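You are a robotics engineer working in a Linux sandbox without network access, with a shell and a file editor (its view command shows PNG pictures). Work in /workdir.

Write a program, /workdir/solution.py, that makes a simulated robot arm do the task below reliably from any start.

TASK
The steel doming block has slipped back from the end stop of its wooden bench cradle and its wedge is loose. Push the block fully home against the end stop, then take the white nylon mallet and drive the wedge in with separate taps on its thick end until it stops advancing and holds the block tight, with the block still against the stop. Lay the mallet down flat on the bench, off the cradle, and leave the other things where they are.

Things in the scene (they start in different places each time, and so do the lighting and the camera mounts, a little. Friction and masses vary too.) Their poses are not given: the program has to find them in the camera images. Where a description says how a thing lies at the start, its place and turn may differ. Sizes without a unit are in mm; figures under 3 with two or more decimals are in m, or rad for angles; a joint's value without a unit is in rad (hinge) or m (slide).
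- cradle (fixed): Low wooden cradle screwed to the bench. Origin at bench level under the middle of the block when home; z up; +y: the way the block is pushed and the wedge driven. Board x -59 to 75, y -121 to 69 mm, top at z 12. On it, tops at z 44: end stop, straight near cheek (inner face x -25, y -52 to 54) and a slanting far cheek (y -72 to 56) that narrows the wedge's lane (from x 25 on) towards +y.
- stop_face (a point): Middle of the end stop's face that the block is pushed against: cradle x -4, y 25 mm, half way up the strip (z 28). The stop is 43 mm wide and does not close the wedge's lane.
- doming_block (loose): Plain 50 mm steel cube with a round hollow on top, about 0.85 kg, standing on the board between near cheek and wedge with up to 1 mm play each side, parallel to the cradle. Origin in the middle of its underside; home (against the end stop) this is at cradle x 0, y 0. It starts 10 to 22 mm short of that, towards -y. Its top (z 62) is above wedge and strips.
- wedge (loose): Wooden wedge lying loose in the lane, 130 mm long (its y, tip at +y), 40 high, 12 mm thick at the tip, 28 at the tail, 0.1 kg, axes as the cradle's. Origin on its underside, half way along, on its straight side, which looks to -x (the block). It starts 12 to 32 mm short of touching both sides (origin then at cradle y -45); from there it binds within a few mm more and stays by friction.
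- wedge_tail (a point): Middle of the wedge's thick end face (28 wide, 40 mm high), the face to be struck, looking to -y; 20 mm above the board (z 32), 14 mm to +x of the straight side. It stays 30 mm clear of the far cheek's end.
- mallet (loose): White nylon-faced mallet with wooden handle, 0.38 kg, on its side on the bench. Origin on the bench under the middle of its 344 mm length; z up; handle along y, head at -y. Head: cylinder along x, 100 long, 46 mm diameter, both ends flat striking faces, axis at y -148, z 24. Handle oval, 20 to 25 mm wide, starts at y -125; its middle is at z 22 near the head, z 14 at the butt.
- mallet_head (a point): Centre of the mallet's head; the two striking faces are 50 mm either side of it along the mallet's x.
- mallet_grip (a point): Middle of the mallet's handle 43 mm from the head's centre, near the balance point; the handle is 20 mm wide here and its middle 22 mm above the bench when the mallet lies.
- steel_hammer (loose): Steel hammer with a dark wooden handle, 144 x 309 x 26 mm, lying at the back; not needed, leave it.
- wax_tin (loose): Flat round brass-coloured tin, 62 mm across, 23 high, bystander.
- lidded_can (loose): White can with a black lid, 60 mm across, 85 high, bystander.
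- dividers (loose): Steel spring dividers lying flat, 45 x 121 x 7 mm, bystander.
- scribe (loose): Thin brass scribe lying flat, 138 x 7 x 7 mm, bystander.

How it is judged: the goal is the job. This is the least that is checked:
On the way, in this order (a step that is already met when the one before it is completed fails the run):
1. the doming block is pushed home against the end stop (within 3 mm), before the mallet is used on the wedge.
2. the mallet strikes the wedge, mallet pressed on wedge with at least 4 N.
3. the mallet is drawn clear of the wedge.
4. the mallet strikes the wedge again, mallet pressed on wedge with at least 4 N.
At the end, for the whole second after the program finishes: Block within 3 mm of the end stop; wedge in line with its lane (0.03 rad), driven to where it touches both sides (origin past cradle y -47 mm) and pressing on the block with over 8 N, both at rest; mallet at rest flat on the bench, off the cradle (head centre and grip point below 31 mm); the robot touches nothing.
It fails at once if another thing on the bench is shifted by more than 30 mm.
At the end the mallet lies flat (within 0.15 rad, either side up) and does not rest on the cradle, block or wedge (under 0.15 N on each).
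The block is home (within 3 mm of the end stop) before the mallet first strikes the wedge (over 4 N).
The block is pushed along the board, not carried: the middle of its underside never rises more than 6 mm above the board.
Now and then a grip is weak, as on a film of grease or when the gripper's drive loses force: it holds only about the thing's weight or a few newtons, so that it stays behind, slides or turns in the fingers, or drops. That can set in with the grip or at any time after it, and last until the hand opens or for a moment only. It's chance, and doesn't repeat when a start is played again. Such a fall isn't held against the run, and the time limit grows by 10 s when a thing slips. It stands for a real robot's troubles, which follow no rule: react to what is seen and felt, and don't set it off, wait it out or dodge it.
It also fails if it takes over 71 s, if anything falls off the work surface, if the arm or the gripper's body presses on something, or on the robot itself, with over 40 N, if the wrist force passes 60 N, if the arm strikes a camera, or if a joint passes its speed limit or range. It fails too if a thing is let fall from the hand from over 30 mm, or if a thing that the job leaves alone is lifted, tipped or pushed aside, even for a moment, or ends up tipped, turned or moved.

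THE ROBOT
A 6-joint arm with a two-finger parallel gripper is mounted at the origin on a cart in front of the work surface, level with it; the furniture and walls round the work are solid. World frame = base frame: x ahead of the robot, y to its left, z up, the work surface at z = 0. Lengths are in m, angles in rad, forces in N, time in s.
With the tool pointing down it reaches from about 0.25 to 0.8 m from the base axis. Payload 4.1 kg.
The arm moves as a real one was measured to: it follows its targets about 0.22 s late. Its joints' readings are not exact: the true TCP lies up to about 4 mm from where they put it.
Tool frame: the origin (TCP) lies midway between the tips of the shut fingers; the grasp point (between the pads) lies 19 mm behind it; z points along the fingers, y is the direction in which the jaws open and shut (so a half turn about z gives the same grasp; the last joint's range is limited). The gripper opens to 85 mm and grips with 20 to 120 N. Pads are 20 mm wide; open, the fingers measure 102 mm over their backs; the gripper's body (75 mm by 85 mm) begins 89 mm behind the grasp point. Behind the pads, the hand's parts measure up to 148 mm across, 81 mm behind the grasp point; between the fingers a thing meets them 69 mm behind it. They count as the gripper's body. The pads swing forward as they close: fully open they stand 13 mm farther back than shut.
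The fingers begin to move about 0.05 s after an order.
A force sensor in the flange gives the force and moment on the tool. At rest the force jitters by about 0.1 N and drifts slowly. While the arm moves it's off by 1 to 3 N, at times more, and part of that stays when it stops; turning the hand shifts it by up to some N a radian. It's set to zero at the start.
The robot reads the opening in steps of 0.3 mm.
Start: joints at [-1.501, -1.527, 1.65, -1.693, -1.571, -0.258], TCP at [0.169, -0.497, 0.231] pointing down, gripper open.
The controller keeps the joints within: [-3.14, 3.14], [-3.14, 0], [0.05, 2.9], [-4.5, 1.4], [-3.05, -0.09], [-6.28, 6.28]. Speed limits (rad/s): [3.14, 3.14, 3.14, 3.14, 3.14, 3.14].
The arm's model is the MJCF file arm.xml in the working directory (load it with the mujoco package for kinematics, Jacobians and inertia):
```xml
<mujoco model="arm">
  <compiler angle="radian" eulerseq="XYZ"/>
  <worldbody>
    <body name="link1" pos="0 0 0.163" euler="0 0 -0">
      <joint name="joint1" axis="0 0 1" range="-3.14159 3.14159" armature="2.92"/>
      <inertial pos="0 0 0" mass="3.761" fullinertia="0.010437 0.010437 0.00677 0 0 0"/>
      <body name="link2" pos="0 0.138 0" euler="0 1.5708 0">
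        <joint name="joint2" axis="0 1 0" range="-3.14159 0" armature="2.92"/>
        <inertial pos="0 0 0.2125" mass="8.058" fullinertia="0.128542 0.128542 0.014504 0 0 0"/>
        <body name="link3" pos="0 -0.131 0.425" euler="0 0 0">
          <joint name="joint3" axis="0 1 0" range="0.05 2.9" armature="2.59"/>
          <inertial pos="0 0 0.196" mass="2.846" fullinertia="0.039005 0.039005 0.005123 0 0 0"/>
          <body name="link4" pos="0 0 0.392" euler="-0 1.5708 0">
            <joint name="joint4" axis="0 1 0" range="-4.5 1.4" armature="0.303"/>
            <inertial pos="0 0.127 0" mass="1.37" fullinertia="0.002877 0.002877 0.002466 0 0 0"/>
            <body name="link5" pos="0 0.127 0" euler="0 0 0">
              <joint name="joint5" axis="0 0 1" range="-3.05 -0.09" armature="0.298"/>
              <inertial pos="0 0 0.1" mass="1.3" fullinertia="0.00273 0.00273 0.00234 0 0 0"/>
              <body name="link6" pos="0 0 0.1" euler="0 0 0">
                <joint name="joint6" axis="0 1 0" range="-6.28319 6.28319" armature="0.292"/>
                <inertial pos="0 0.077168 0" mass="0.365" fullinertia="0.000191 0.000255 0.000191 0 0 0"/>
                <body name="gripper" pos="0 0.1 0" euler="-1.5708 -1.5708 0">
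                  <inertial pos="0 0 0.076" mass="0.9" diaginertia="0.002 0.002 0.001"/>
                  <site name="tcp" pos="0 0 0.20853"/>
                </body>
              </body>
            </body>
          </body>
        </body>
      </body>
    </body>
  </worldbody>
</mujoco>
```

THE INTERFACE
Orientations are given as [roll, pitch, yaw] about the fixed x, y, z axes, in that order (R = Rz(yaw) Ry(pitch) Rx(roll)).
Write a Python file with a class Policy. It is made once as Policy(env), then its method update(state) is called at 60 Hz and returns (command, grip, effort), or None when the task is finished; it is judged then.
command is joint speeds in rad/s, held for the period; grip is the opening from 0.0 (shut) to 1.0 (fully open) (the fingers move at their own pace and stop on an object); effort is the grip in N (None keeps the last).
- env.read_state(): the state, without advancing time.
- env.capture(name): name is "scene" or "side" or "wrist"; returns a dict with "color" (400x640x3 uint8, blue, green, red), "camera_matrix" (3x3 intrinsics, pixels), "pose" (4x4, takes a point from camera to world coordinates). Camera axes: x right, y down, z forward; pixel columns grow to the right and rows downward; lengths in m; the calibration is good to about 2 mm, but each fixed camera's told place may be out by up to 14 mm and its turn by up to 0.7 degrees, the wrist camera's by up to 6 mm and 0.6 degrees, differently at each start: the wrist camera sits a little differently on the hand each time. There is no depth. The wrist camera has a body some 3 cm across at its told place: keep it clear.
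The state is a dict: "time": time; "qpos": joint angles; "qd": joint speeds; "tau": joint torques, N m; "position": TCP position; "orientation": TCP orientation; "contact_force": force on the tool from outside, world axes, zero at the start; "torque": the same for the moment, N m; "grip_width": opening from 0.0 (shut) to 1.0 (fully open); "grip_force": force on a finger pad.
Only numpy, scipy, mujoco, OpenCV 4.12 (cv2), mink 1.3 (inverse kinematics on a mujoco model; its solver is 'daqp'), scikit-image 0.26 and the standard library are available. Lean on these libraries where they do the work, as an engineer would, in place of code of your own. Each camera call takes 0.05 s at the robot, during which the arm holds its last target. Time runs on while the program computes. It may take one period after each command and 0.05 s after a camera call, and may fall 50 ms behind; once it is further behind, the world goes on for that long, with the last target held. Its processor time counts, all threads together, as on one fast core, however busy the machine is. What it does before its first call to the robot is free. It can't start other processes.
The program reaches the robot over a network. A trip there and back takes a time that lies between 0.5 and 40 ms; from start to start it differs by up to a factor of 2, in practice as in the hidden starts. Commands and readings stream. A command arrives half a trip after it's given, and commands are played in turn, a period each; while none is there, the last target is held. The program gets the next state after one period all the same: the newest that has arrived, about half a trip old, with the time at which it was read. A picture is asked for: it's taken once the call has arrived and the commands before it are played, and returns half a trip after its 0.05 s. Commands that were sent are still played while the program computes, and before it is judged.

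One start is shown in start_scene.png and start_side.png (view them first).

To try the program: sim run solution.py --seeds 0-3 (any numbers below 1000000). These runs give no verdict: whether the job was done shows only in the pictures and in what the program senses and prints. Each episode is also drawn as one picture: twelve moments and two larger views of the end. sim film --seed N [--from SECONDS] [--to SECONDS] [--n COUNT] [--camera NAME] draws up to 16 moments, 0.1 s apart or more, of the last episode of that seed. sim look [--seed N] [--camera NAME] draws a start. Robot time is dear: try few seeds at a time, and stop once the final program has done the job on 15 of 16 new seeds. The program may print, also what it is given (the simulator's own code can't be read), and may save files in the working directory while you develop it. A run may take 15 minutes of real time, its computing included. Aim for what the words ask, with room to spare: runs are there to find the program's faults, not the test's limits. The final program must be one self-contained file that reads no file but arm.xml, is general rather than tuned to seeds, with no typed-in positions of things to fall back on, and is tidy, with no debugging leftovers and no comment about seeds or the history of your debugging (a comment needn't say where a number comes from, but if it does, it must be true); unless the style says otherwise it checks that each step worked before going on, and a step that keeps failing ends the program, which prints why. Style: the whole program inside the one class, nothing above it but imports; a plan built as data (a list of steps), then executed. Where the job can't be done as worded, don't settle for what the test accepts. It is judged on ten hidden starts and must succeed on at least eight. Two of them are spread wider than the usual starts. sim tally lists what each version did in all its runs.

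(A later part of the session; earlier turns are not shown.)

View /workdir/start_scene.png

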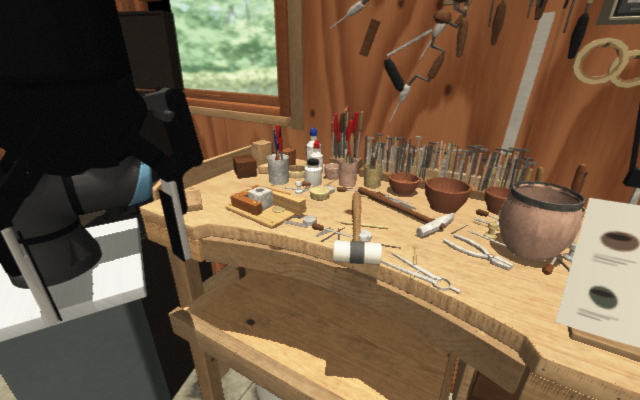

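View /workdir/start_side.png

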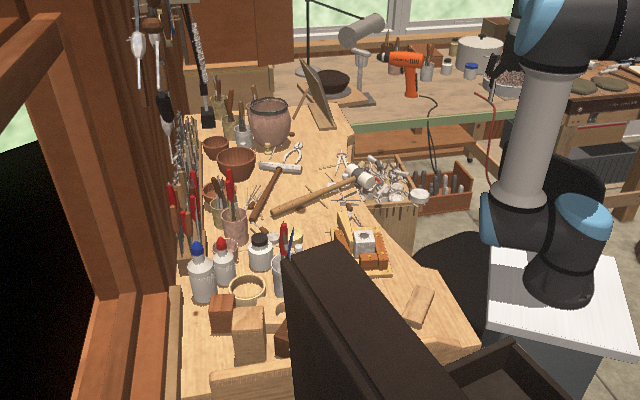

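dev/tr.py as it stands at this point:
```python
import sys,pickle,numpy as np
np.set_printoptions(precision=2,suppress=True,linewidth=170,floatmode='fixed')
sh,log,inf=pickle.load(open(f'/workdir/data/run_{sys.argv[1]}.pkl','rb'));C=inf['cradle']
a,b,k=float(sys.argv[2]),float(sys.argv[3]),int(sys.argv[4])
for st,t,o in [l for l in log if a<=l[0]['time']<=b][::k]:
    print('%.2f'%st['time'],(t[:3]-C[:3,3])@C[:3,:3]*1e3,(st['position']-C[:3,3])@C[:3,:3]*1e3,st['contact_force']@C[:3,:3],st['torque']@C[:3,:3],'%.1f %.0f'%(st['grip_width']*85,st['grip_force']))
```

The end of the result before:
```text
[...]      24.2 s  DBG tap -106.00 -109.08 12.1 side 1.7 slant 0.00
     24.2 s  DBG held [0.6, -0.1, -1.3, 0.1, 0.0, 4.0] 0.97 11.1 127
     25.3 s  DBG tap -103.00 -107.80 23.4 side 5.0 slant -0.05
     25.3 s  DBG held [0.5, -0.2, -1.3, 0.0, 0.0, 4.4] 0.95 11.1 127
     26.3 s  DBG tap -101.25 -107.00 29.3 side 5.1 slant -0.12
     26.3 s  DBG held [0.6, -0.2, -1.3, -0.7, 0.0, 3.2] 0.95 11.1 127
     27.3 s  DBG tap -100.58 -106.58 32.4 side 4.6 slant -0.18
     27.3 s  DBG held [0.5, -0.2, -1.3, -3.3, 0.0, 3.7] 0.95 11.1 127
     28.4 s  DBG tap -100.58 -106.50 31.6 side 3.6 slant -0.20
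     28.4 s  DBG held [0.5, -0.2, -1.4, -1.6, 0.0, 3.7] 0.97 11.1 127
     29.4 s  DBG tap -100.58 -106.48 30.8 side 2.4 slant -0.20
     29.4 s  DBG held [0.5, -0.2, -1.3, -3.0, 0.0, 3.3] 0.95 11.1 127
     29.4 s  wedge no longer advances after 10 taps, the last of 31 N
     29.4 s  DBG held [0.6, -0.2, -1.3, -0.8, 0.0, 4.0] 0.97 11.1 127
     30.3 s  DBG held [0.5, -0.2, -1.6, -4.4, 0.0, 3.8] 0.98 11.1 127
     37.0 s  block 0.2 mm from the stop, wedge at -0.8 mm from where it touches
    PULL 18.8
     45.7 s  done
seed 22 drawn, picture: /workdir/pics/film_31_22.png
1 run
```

```bash
cd /workdir; python dev/tr.py 21 17.9 19.0 4; python -m pyflakes solution.py 2>&1 | head -3; md5sum solution.py
cat > dev/fin.sh <<'E'
printf '%s\n' "$@" | xargs -P4 -I{} sh -c 'sim run solution.py --seeds {} > data/fin_{}.txt 2>&1'
for s in "$@"; do grep -v "printed:\|^1 run" data/fin_$s.txt | sed 's/peaks (.*): //'; done
E
bash dev/fin.sh 100 101 102 103
```

```text
17.91 [ 101.99 -541.10   10.43] [ 102.17 -541.25   10.97] [-0.24  0.90  5.46] [ 0.34  0.25 -0.03] 16.5 52
17.98 [ 101.99 -541.10   10.77] [ 102.17 -541.27   10.94] [0.21 0.11 4.78] [ 0.21  0.14 -0.05] 16.5 52
18.04 [ 102.00 -541.09   13.42] [ 102.13 -541.24   10.85] [ 1.25 -0.82 -0.33] [-0.11 -0.13 -0.01] 19.2 15
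18.11 [ 102.00 -541.08   18.38] [ 102.03 -541.14   10.84] [ 1.12 -0.95 -0.82] [-0.14 -0.13 -0.02] 19.2 13
18.18 [ 102.02 -541.06   24.95] [ 101.93 -541.04   11.83] [ 0.73 -0.96 -1.26] [-0.14 -0.11 -0.03] 18.9 15
18.24 [ 102.03 -541.05   32.27] [ 101.89 -541.00   14.35] [ 0.39 -1.47 -1.52] [-0.15 -0.06 -0.05] 18.9 18
18.31 [ 102.04 -541.03   39.34] [ 101.89 -541.01   18.44] [ 0.34 -1.17 -2.31] [-0.13 -0.02 -0.06] 18.6 18
18.38 [ 102.05 -541.01   45.21] [ 101.92 -541.04   23.80] [ 0.46 -0.88  0.13] [ 0.01  0.17 -0.04] 18.2 18
18.44 [ 102.05 -541.01   48.25] [ 102.14 -541.39   30.47] [-0.60  1.24 19.36] [ 0.38  0.21 -0.04] 11.8 15
18.51 [ 102.08 -541.10   46.36] [ 102.26 -541.34   36.45] [ 0.63 -0.86 -0.14] [ 0.01  0.04 -0.05] 0.3 0
18.57 [ 102.12 -541.24   43.18] [ 102.21 -541.23   40.81] [ 0.57 -0.70  0.33] [ 0.01  0.01 -0.04] 0.0 0
18.64 [ 102.15 -541.35   40.81] [ 102.24 -541.27   43.17] [ 0.56 -0.09  0.79] [-0.01 -0.01 -0.02] 0.0 0
18.71 [ 102.15 -541.36   40.47] [ 102.24 -541.31   43.46] [ 0.85 -0.48  0.43] [-0.00  0.02 -0.02] 0.0 0
18.77 [ 102.15 -541.36   40.47] [ 102.16 -541.29   42.65] [ 1.05 -0.46  0.10] [ 0.01  0.00 -0.01] 0.0 0
18.84 [ 102.15 -541.36   40.47] [ 102.13 -541.29   41.81] [ 0.83 -0.46  0.33] [ 0.01 -0.01 -0.03] 0.0 0
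18.91 [ 102.15 -541.36   40.47] [ 102.13 -541.31   41.26] [ 0.58 -0.69  0.31] [ 0.03 -0.02 -0.03] 6.1 0
18.98 [ 102.15 -541.36   40.47] [ 102.13 -541.32   40.92] [ 0.37 -0.97  0.68] [ 0.03 -0.02 -0.04] 15.9 0
afc15b8a22b5931d0f2e30ef2baa4934  solution.py
seed 100: ran (38.93 s, 0.32 s of it while the program computed)
  {'wrist_N': 31.06, 'joint_speed': 0.76}
      5.1 s  block 17.2 mm from the stop, wedge at -27.0 mm from where it touches
     28.4 s  wedge no longer advances after 7 taps, the last of 32 N
     37.6 s  block 0.5 mm from the stop, wedge at +0.3 mm from where it touches
     37.6 s  done
seed 100 drawn, picture: /workdir/pics/film_35_100.png
seed 101: ran (37.64 s, 0.34 s of it while the program computed)
  {'wrist_N': 29.88, 'joint_speed': 0.75}
      5.1 s  block 11.0 mm from the stop, wedge at -12.7 mm from where it touches
     28.1 s  wedge no longer advances after 7 taps, the last of 31 N
     36.3 s  block -0.0 mm from the stop, wedge at +0.5 mm from where it touches
     36.3 s  done
seed 101 drawn, picture: /workdir/pics/film_36_101.png
seed 102: ran (40.73 s, 0.23 s of it while the program computed)
  {'wrist_N': 30.73, 'joint_speed': 0.71}
      3.7 s  block 11.5 mm from the stop, wedge at -19.0 mm from where it touches
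     31.0 s  wedge no longer advances after 8 taps, the last of 30 N
     39.4 s  block 0.5 mm from the stop, wedge at +0.3 mm from where it touches
     39.4 s  done
seed 102 drawn, picture: /workdir/pics/film_34_102.png
seed 103: ran (40.36 s, 0.18 s of it while the program computed)
  {'wrist_N': 30.06, 'joint_speed': 0.72}
      3.6 s  block 13.5 mm from the stop, wedge at -16.2 mm from where it touches
     30.1 s  wedge no longer advances after 8 taps, the last of 30 N
     39.0 s  block 0.2 mm from the stop, wedge at -1.0 mm from where it touches
     39.0 s  done
seed 103 drawn, picture: /workdir/pics/film_37_103.png
```

```bash
cd /workdir; bash dev/fin.sh 104 105 106 107; sim film --seed 100 --n 2 --camera side; python -c "
import cv2,glob
for f in glob.glob('pics/part_*100.png'): print(f,cv2.imread(f).shape)"
```

```text
seed 104: ran (37.93 s, 0.4 s of it while the program computed)
  {'wrist_N': 30.52, 'joint_speed': 0.74}
      5.1 s  block 14.0 mm from the stop, wedge at -22.5 mm from where it touches
     28.2 s  wedge no longer advances after 7 taps, the last of 29 N
     36.6 s  block 0.2 mm from the stop, wedge at +0.0 mm from where it touches
     36.6 s  done
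seed 104 drawn, picture: /workdir/pics/film_38_104.png
seed 105: ran (38.38 s, 0.33 s of it while the program computed)
  {'wrist_N': 31.28, 'joint_speed': 0.76}
      5.0 s  block 19.5 mm from the stop, wedge at -20.3 mm from where it touches
     28.9 s  wedge no longer advances after 8 taps, the last of 31 N
     37.0 s  block -0.0 mm from the stop, wedge at +0.0 mm from where it touches
     37.0 s  done
seed 105 drawn, picture: /workdir/pics/film_41_105.png
seed 106: ran (37.9 s, 0.23 s of it while the program computed)
  {'wrist_N': 30.33, 'joint_speed': 0.74}
      5.0 s  block 20.5 mm from the stop, wedge at -25.7 mm from where it touches
     28.7 s  wedge no longer advances after 8 taps, the last of 29 N
     36.5 s  block 0.2 mm from the stop, wedge at +0.0 mm from where it touches
     36.5 s  done
seed 106 drawn, picture: /workdir/pics/film_39_106.png
seed 107: ran (41.98 s, 0.23 s of it while the program computed)
  {'wrist_N': 31.57, 'joint_speed': 0.74}
      3.7 s  block 14.5 mm from the stop, wedge at -28.2 mm from where it touches
     31.6 s  wedge no longer advances after 9 taps, the last of 31 N
     40.6 s  block 0.2 mm from the stop, wedge at +0.0 mm from where it touches
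     40.6 s  done
seed 107 drawn, picture: /workdir/pics/film_40_107.png
picture: /workdir/pics/part_1_100.png
pics/part_1_100.png (450, 1200, 3)
```

```bash
cd /workdir; bash dev/fin.sh 108 109 110 111
```

View /workdir/pics/part_1_100.png

```text
seed 108: ran (42.51 s, 0.38 s of it while the program computed)
  {'wrist_N': 31.38, 'joint_speed': 0.75}
      5.1 s  block 21.0 mm from the stop, wedge at -23.3 mm from where it touches
     32.4 s  wedge no longer advances after 8 taps, the last of 31 N
     41.2 s  block 0.2 mm from the stop, wedge at +0.3 mm from where it touches
     41.2 s  done
seed 108 drawn, picture: /workdir/pics/film_43_108.png
seed 109: ran (38.91 s, 0.28 s of it while the program computed)
  {'wrist_N': 31.04, 'joint_speed': 0.73}
      3.8 s  block 19.7 mm from the stop, wedge at -21.5 mm from where it touches
     29.1 s  wedge no longer advances after 9 taps, the last of 33 N
     37.6 s  block -0.0 mm from the stop, wedge at +0.3 mm from where it touches
     37.6 s  done
seed 109 drawn, picture: /workdir/pics/film_44_109.png
seed 110: ran (40.73 s, 0.38 s of it while the program computed)
  {'wrist_N': 31.63, 'joint_speed': 0.77}
      5.1 s  block 22.2 mm from the stop, wedge at -29.0 mm from where it touches
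     31.1 s  wedge no longer advances after 10 taps, the last of 33 N
     39.4 s  block 0.2 mm from the stop, wedge at +0.3 mm from where it touches
     39.4 s  done
seed 110 drawn, picture: /workdir/pics/film_45_110.png
seed 111: ran (38.64 s, 0.38 s of it while the program computed)
  {'wrist_N': 30.47, 'joint_speed': 0.73}
      5.1 s  block 20.7 mm from the stop, wedge at -27.2 mm from where it touches
     29.8 s  wedge no longer advances after 9 taps, the last of 31 N
     37.3 s  block 0.2 mm from the stop, wedge at +0.3 mm from where it touches
     37.3 s  done
seed 111 drawn, picture: /workdir/pics/film_42_111.png
```

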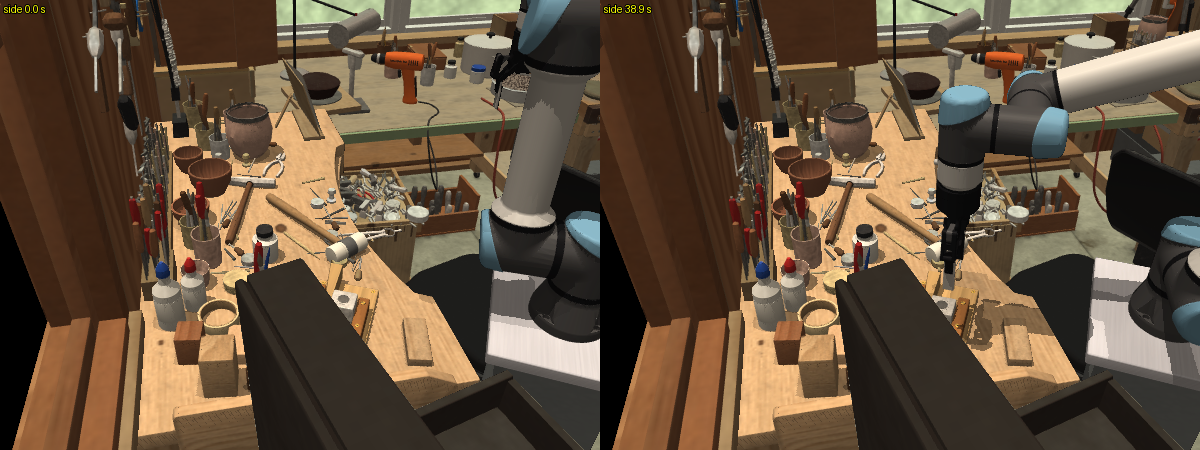

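```bash
cd /workdir; bash dev/fin.sh 112 113 114 115; for s in $(seq 100 115); do p=$(sim film --seed $s --n 2 --camera scene | cut -d' ' -f2); cp $p data/se_$s.png; done; python - <<'E'
import cv2,numpy as np,glob
T=[];W=[]
for s in range(100,116):
    im=cv2.imread(f'data/se_{s}.png');a,b=im[:,:600][165:325,165:465],im[:,600:][165:325,165:465]
    ga,gb=cv2.cvtColor(a,6),cv2.cvtColor(b,6);o=cv2.resize(np.dstack([gb,gb,ga]),None,fx=1.6,fy=1.6,interpolation=cv2.INTER_CUBIC);cv2.putText(o,str(s),(3,20),0,.7,(0,255,0),2);T.append(o)
    f=cv2.imread(glob.glob(f'pics/film_*_{s}.png')[0]);w=f[720:990,150:600].copy();cv2.putText(w,str(s),(3,20),0,.7,(0,255,0),2);W.append(w)
for n,L in (('o',T),('o2',W)): cv2.imwrite(f'pics/{n}.png',np.vstack([np.hstack(L[i:i+4]) for i in range(0,16,4)]))
E
sim tally | tail -8; md5sum solution.py
```

View /workdir/pics/o.png

View /workdir/pics/o2.png

```text
seed 112: ran (41.54 s, 0.21 s of it while the program computed)
  {'wrist_N': 31.46, 'joint_speed': 0.71}
      3.6 s  block 17.5 mm from the stop, wedge at -19.3 mm from where it touches
     31.0 s  wedge no longer advances after 9 taps, the last of 32 N
     40.2 s  block 0.2 mm from the stop, wedge at +0.3 mm from where it touches
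     40.2 s  done
seed 112 drawn, picture: /workdir/pics/film_48_112.png
seed 113: ran (42.89 s, 0.35 s of it while the program computed)
  {'wrist_N': 29.99, 'joint_speed': 0.73}
      5.1 s  block 10.3 mm from the stop, wedge at -31.5 mm from where it touches
     31.8 s  wedge no longer advances after 9 taps, the last of 31 N
     41.5 s  block 0.2 mm from the stop, wedge at +0.3 mm from where it touches
     41.5 s  done
seed 113 drawn, picture: /workdir/pics/film_49_113.png
seed 114: ran (36.35 s, 0.34 s of it while the program computed)
  {'wrist_N': 29.37, 'joint_speed': 0.73}
      5.1 s  block 14.2 mm from the stop, wedge at -15.2 mm from where it touches
     27.6 s  wedge no longer advances after 7 taps, the last of 29 N
     35.0 s  block 0.2 mm from the stop, wedge at -1.0 mm from where it touches
     35.0 s  done
seed 114 drawn, picture: /workdir/pics/film_46_114.png
seed 115: ran (38.97 s, 0.39 s of it while the program computed)
  {'wrist_N': 29.76, 'joint_speed': 0.77}
      5.1 s  block 14.2 mm from the stop, wedge at -19.5 mm from where it touches
     28.5 s  wedge no longer advances after 7 taps, the last of 29 N
     37.6 s  block 0.2 mm from the stop, wedge at -0.5 mm from where it touches
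     37.6 s  done
seed 115 drawn, picture: /workdir/pics/film_47_115.png
version 25, dev/w_9.py: 1 runs, on seeds 9; peak wrist force 31 N, highest fall 0 mm, largest shift of a thing to be left alone 0 mm
version 26, dev/w_17.py: 1 runs, on seeds 17; peak wrist force 32 N, highest fall 15 mm, largest shift of a thing to be left alone 0 mm
version 27, dev/w_16.py: 1 runs, on seeds 16; peak wrist force 31 N, highest fall 74 mm, largest shift of a thing to be left alone 118 mm
version 28, dev/w_19.py: 1 runs, on seeds 19; peak wrist force 38 N, highest fall 31 mm, largest shift of a thing to be left alone 0 mm
version 29, dev/w_22.py: 1 runs, on seeds 22; peak wrist force 31 N, highest fall 0 mm, largest shift of a thing to be left alone 0 mm
version 30, dev/w_23.py: 1 runs, on seeds 23; peak wrist force 30 N, highest fall 18 mm, largest shift of a thing to be left alone 2 mm
version 31, dev/w_21.py: 1 runs, on seeds 21; peak wrist force 30 N, highest fall 0 mm, largest shift of a thing to be left alone 0 mm
version 32, solution.py as it stands: 16 runs, on seeds 100-115; peak wrist force 32 N, highest fall 0 mm, largest shift of a thing to be left alone 1 mm
afc15b8a22b5931d0f2e30ef2baa4934  solution.py
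```

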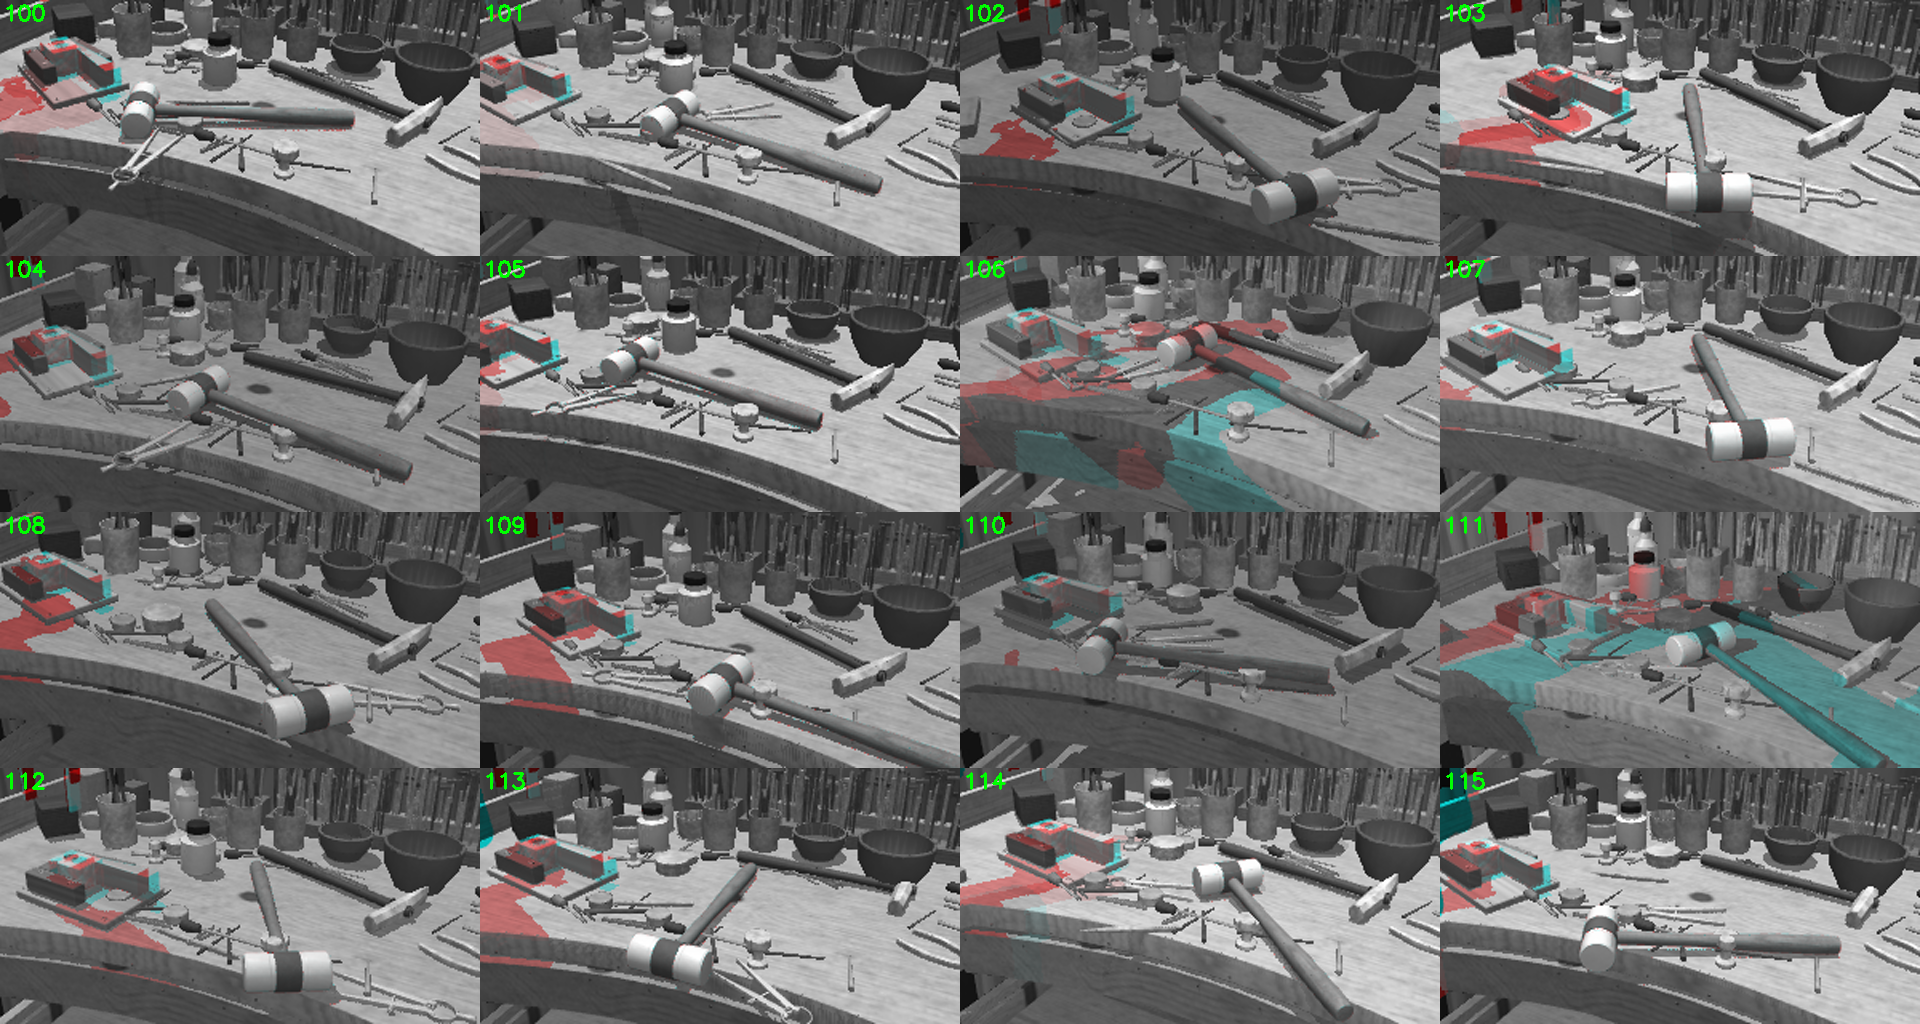

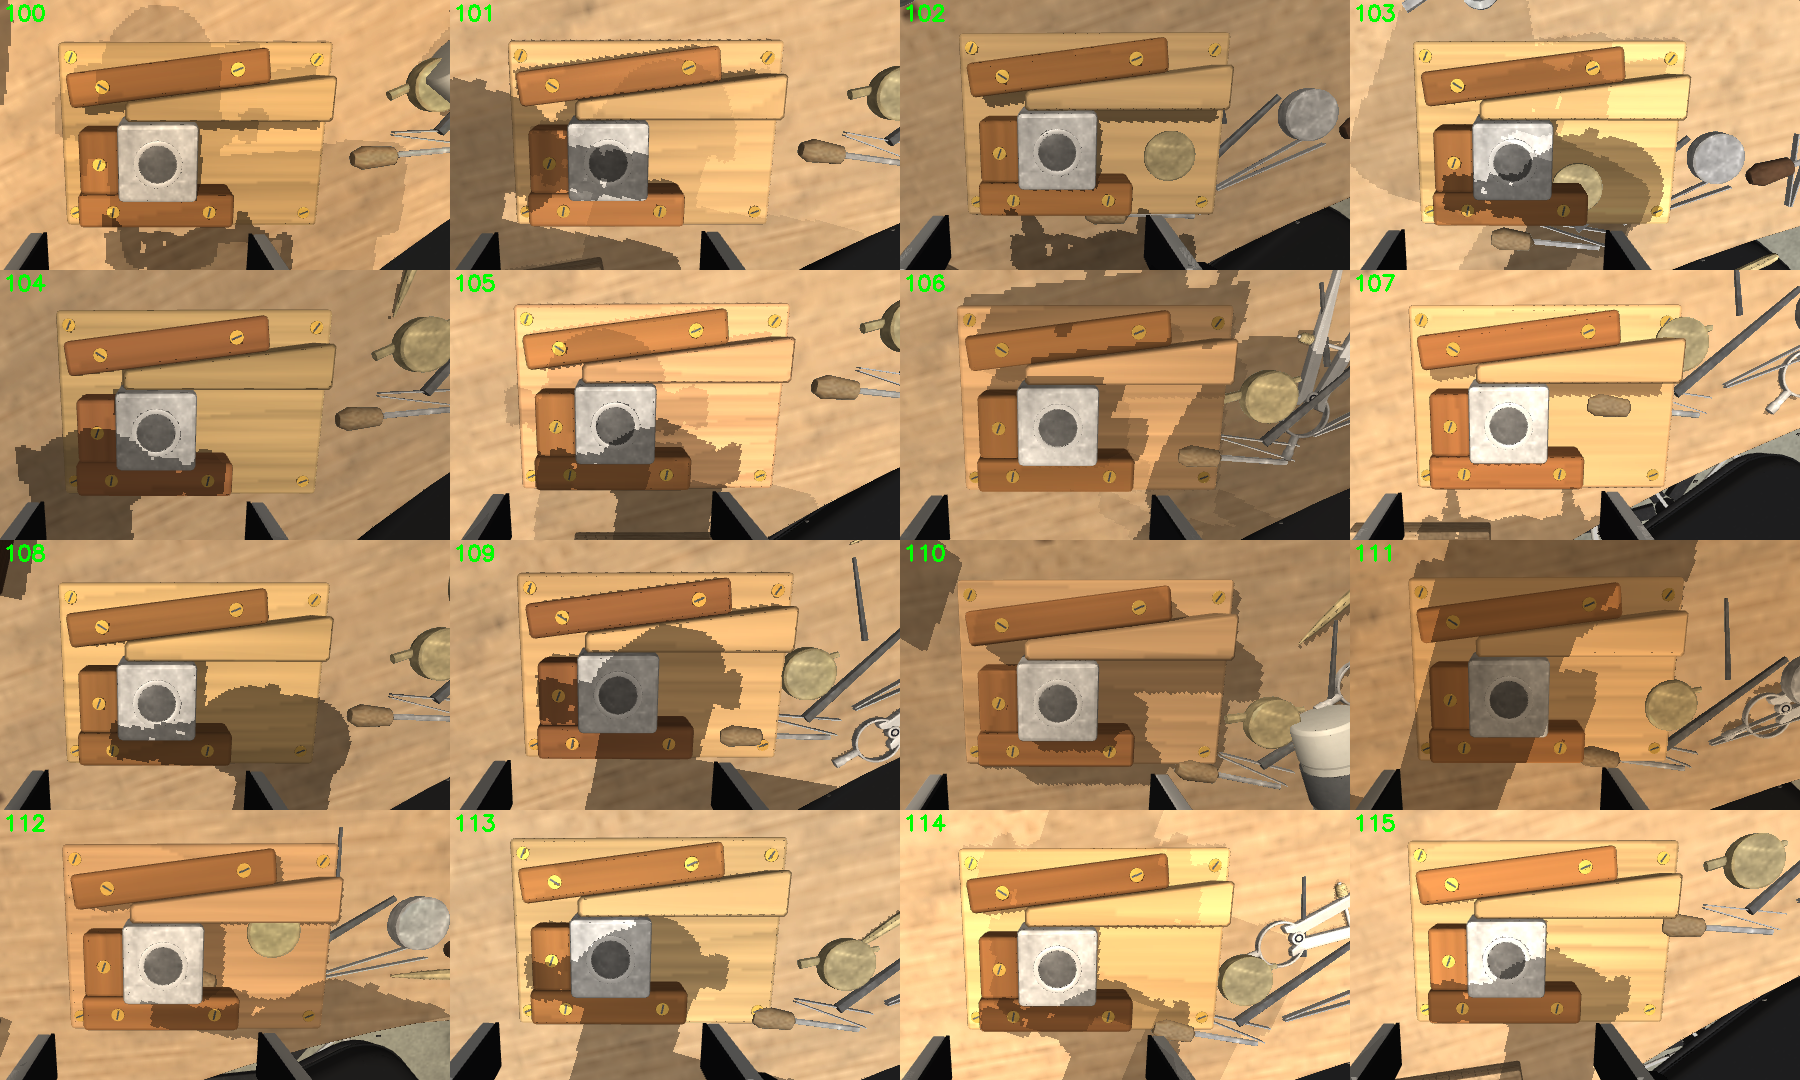

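```bash
cd /workdir; sim tally | sed 's/largest shift of a thing to be left alone/shift/'; grep -n -i "dbg\|seed\|pickle\|open(" solution.py; wc -l solution.py
```

```text
versions 1-20: 22 runs
version 21, dev/w_9.py: 1 runs, on seeds 9; peak wrist force 34 N, highest fall 0 mm, shift 1 mm
version 22, dev/w_17.py: 1 runs, on seeds 17; peak wrist force 32 N, highest fall 0 mm, shift 0 mm
version 23, dev/w_9.py: 1 runs, on seeds 9; peak wrist force 32 N, highest fall 0 mm, shift 2 mm
version 24, dev/w_15.py: 1 runs, on seeds 15; peak wrist force 32 N, highest fall 13 mm, shift 0 mm
version 25, dev/w_9.py: 1 runs, on seeds 9; peak wrist force 31 N, highest fall 0 mm, shift 0 mm
version 26, dev/w_17.py: 1 runs, on seeds 17; peak wrist force 32 N, highest fall 15 mm, shift 0 mm
version 27, dev/w_16.py: 1 runs, on seeds 16; peak wrist force 31 N, highest fall 74 mm, shift 118 mm
version 28, dev/w_19.py: 1 runs, on seeds 19; peak wrist force 38 N, highest fall 31 mm, shift 0 mm
version 29, dev/w_22.py: 1 runs, on seeds 22; peak wrist force 31 N, highest fall 0 mm, shift 0 mm
version 30, dev/w_23.py: 1 runs, on seeds 23; peak wrist force 30 N, highest fall 18 mm, shift 2 mm
version 31, dev/w_21.py: 1 runs, on seeds 21; peak wrist force 30 N, highest fall 0 mm, shift 0 mm
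version 32, solution.py as it stands: 16 runs, on seeds 100-115; peak wrist force 32 N, highest fall 0 mm, shift 1 mm
661 solution.py
```

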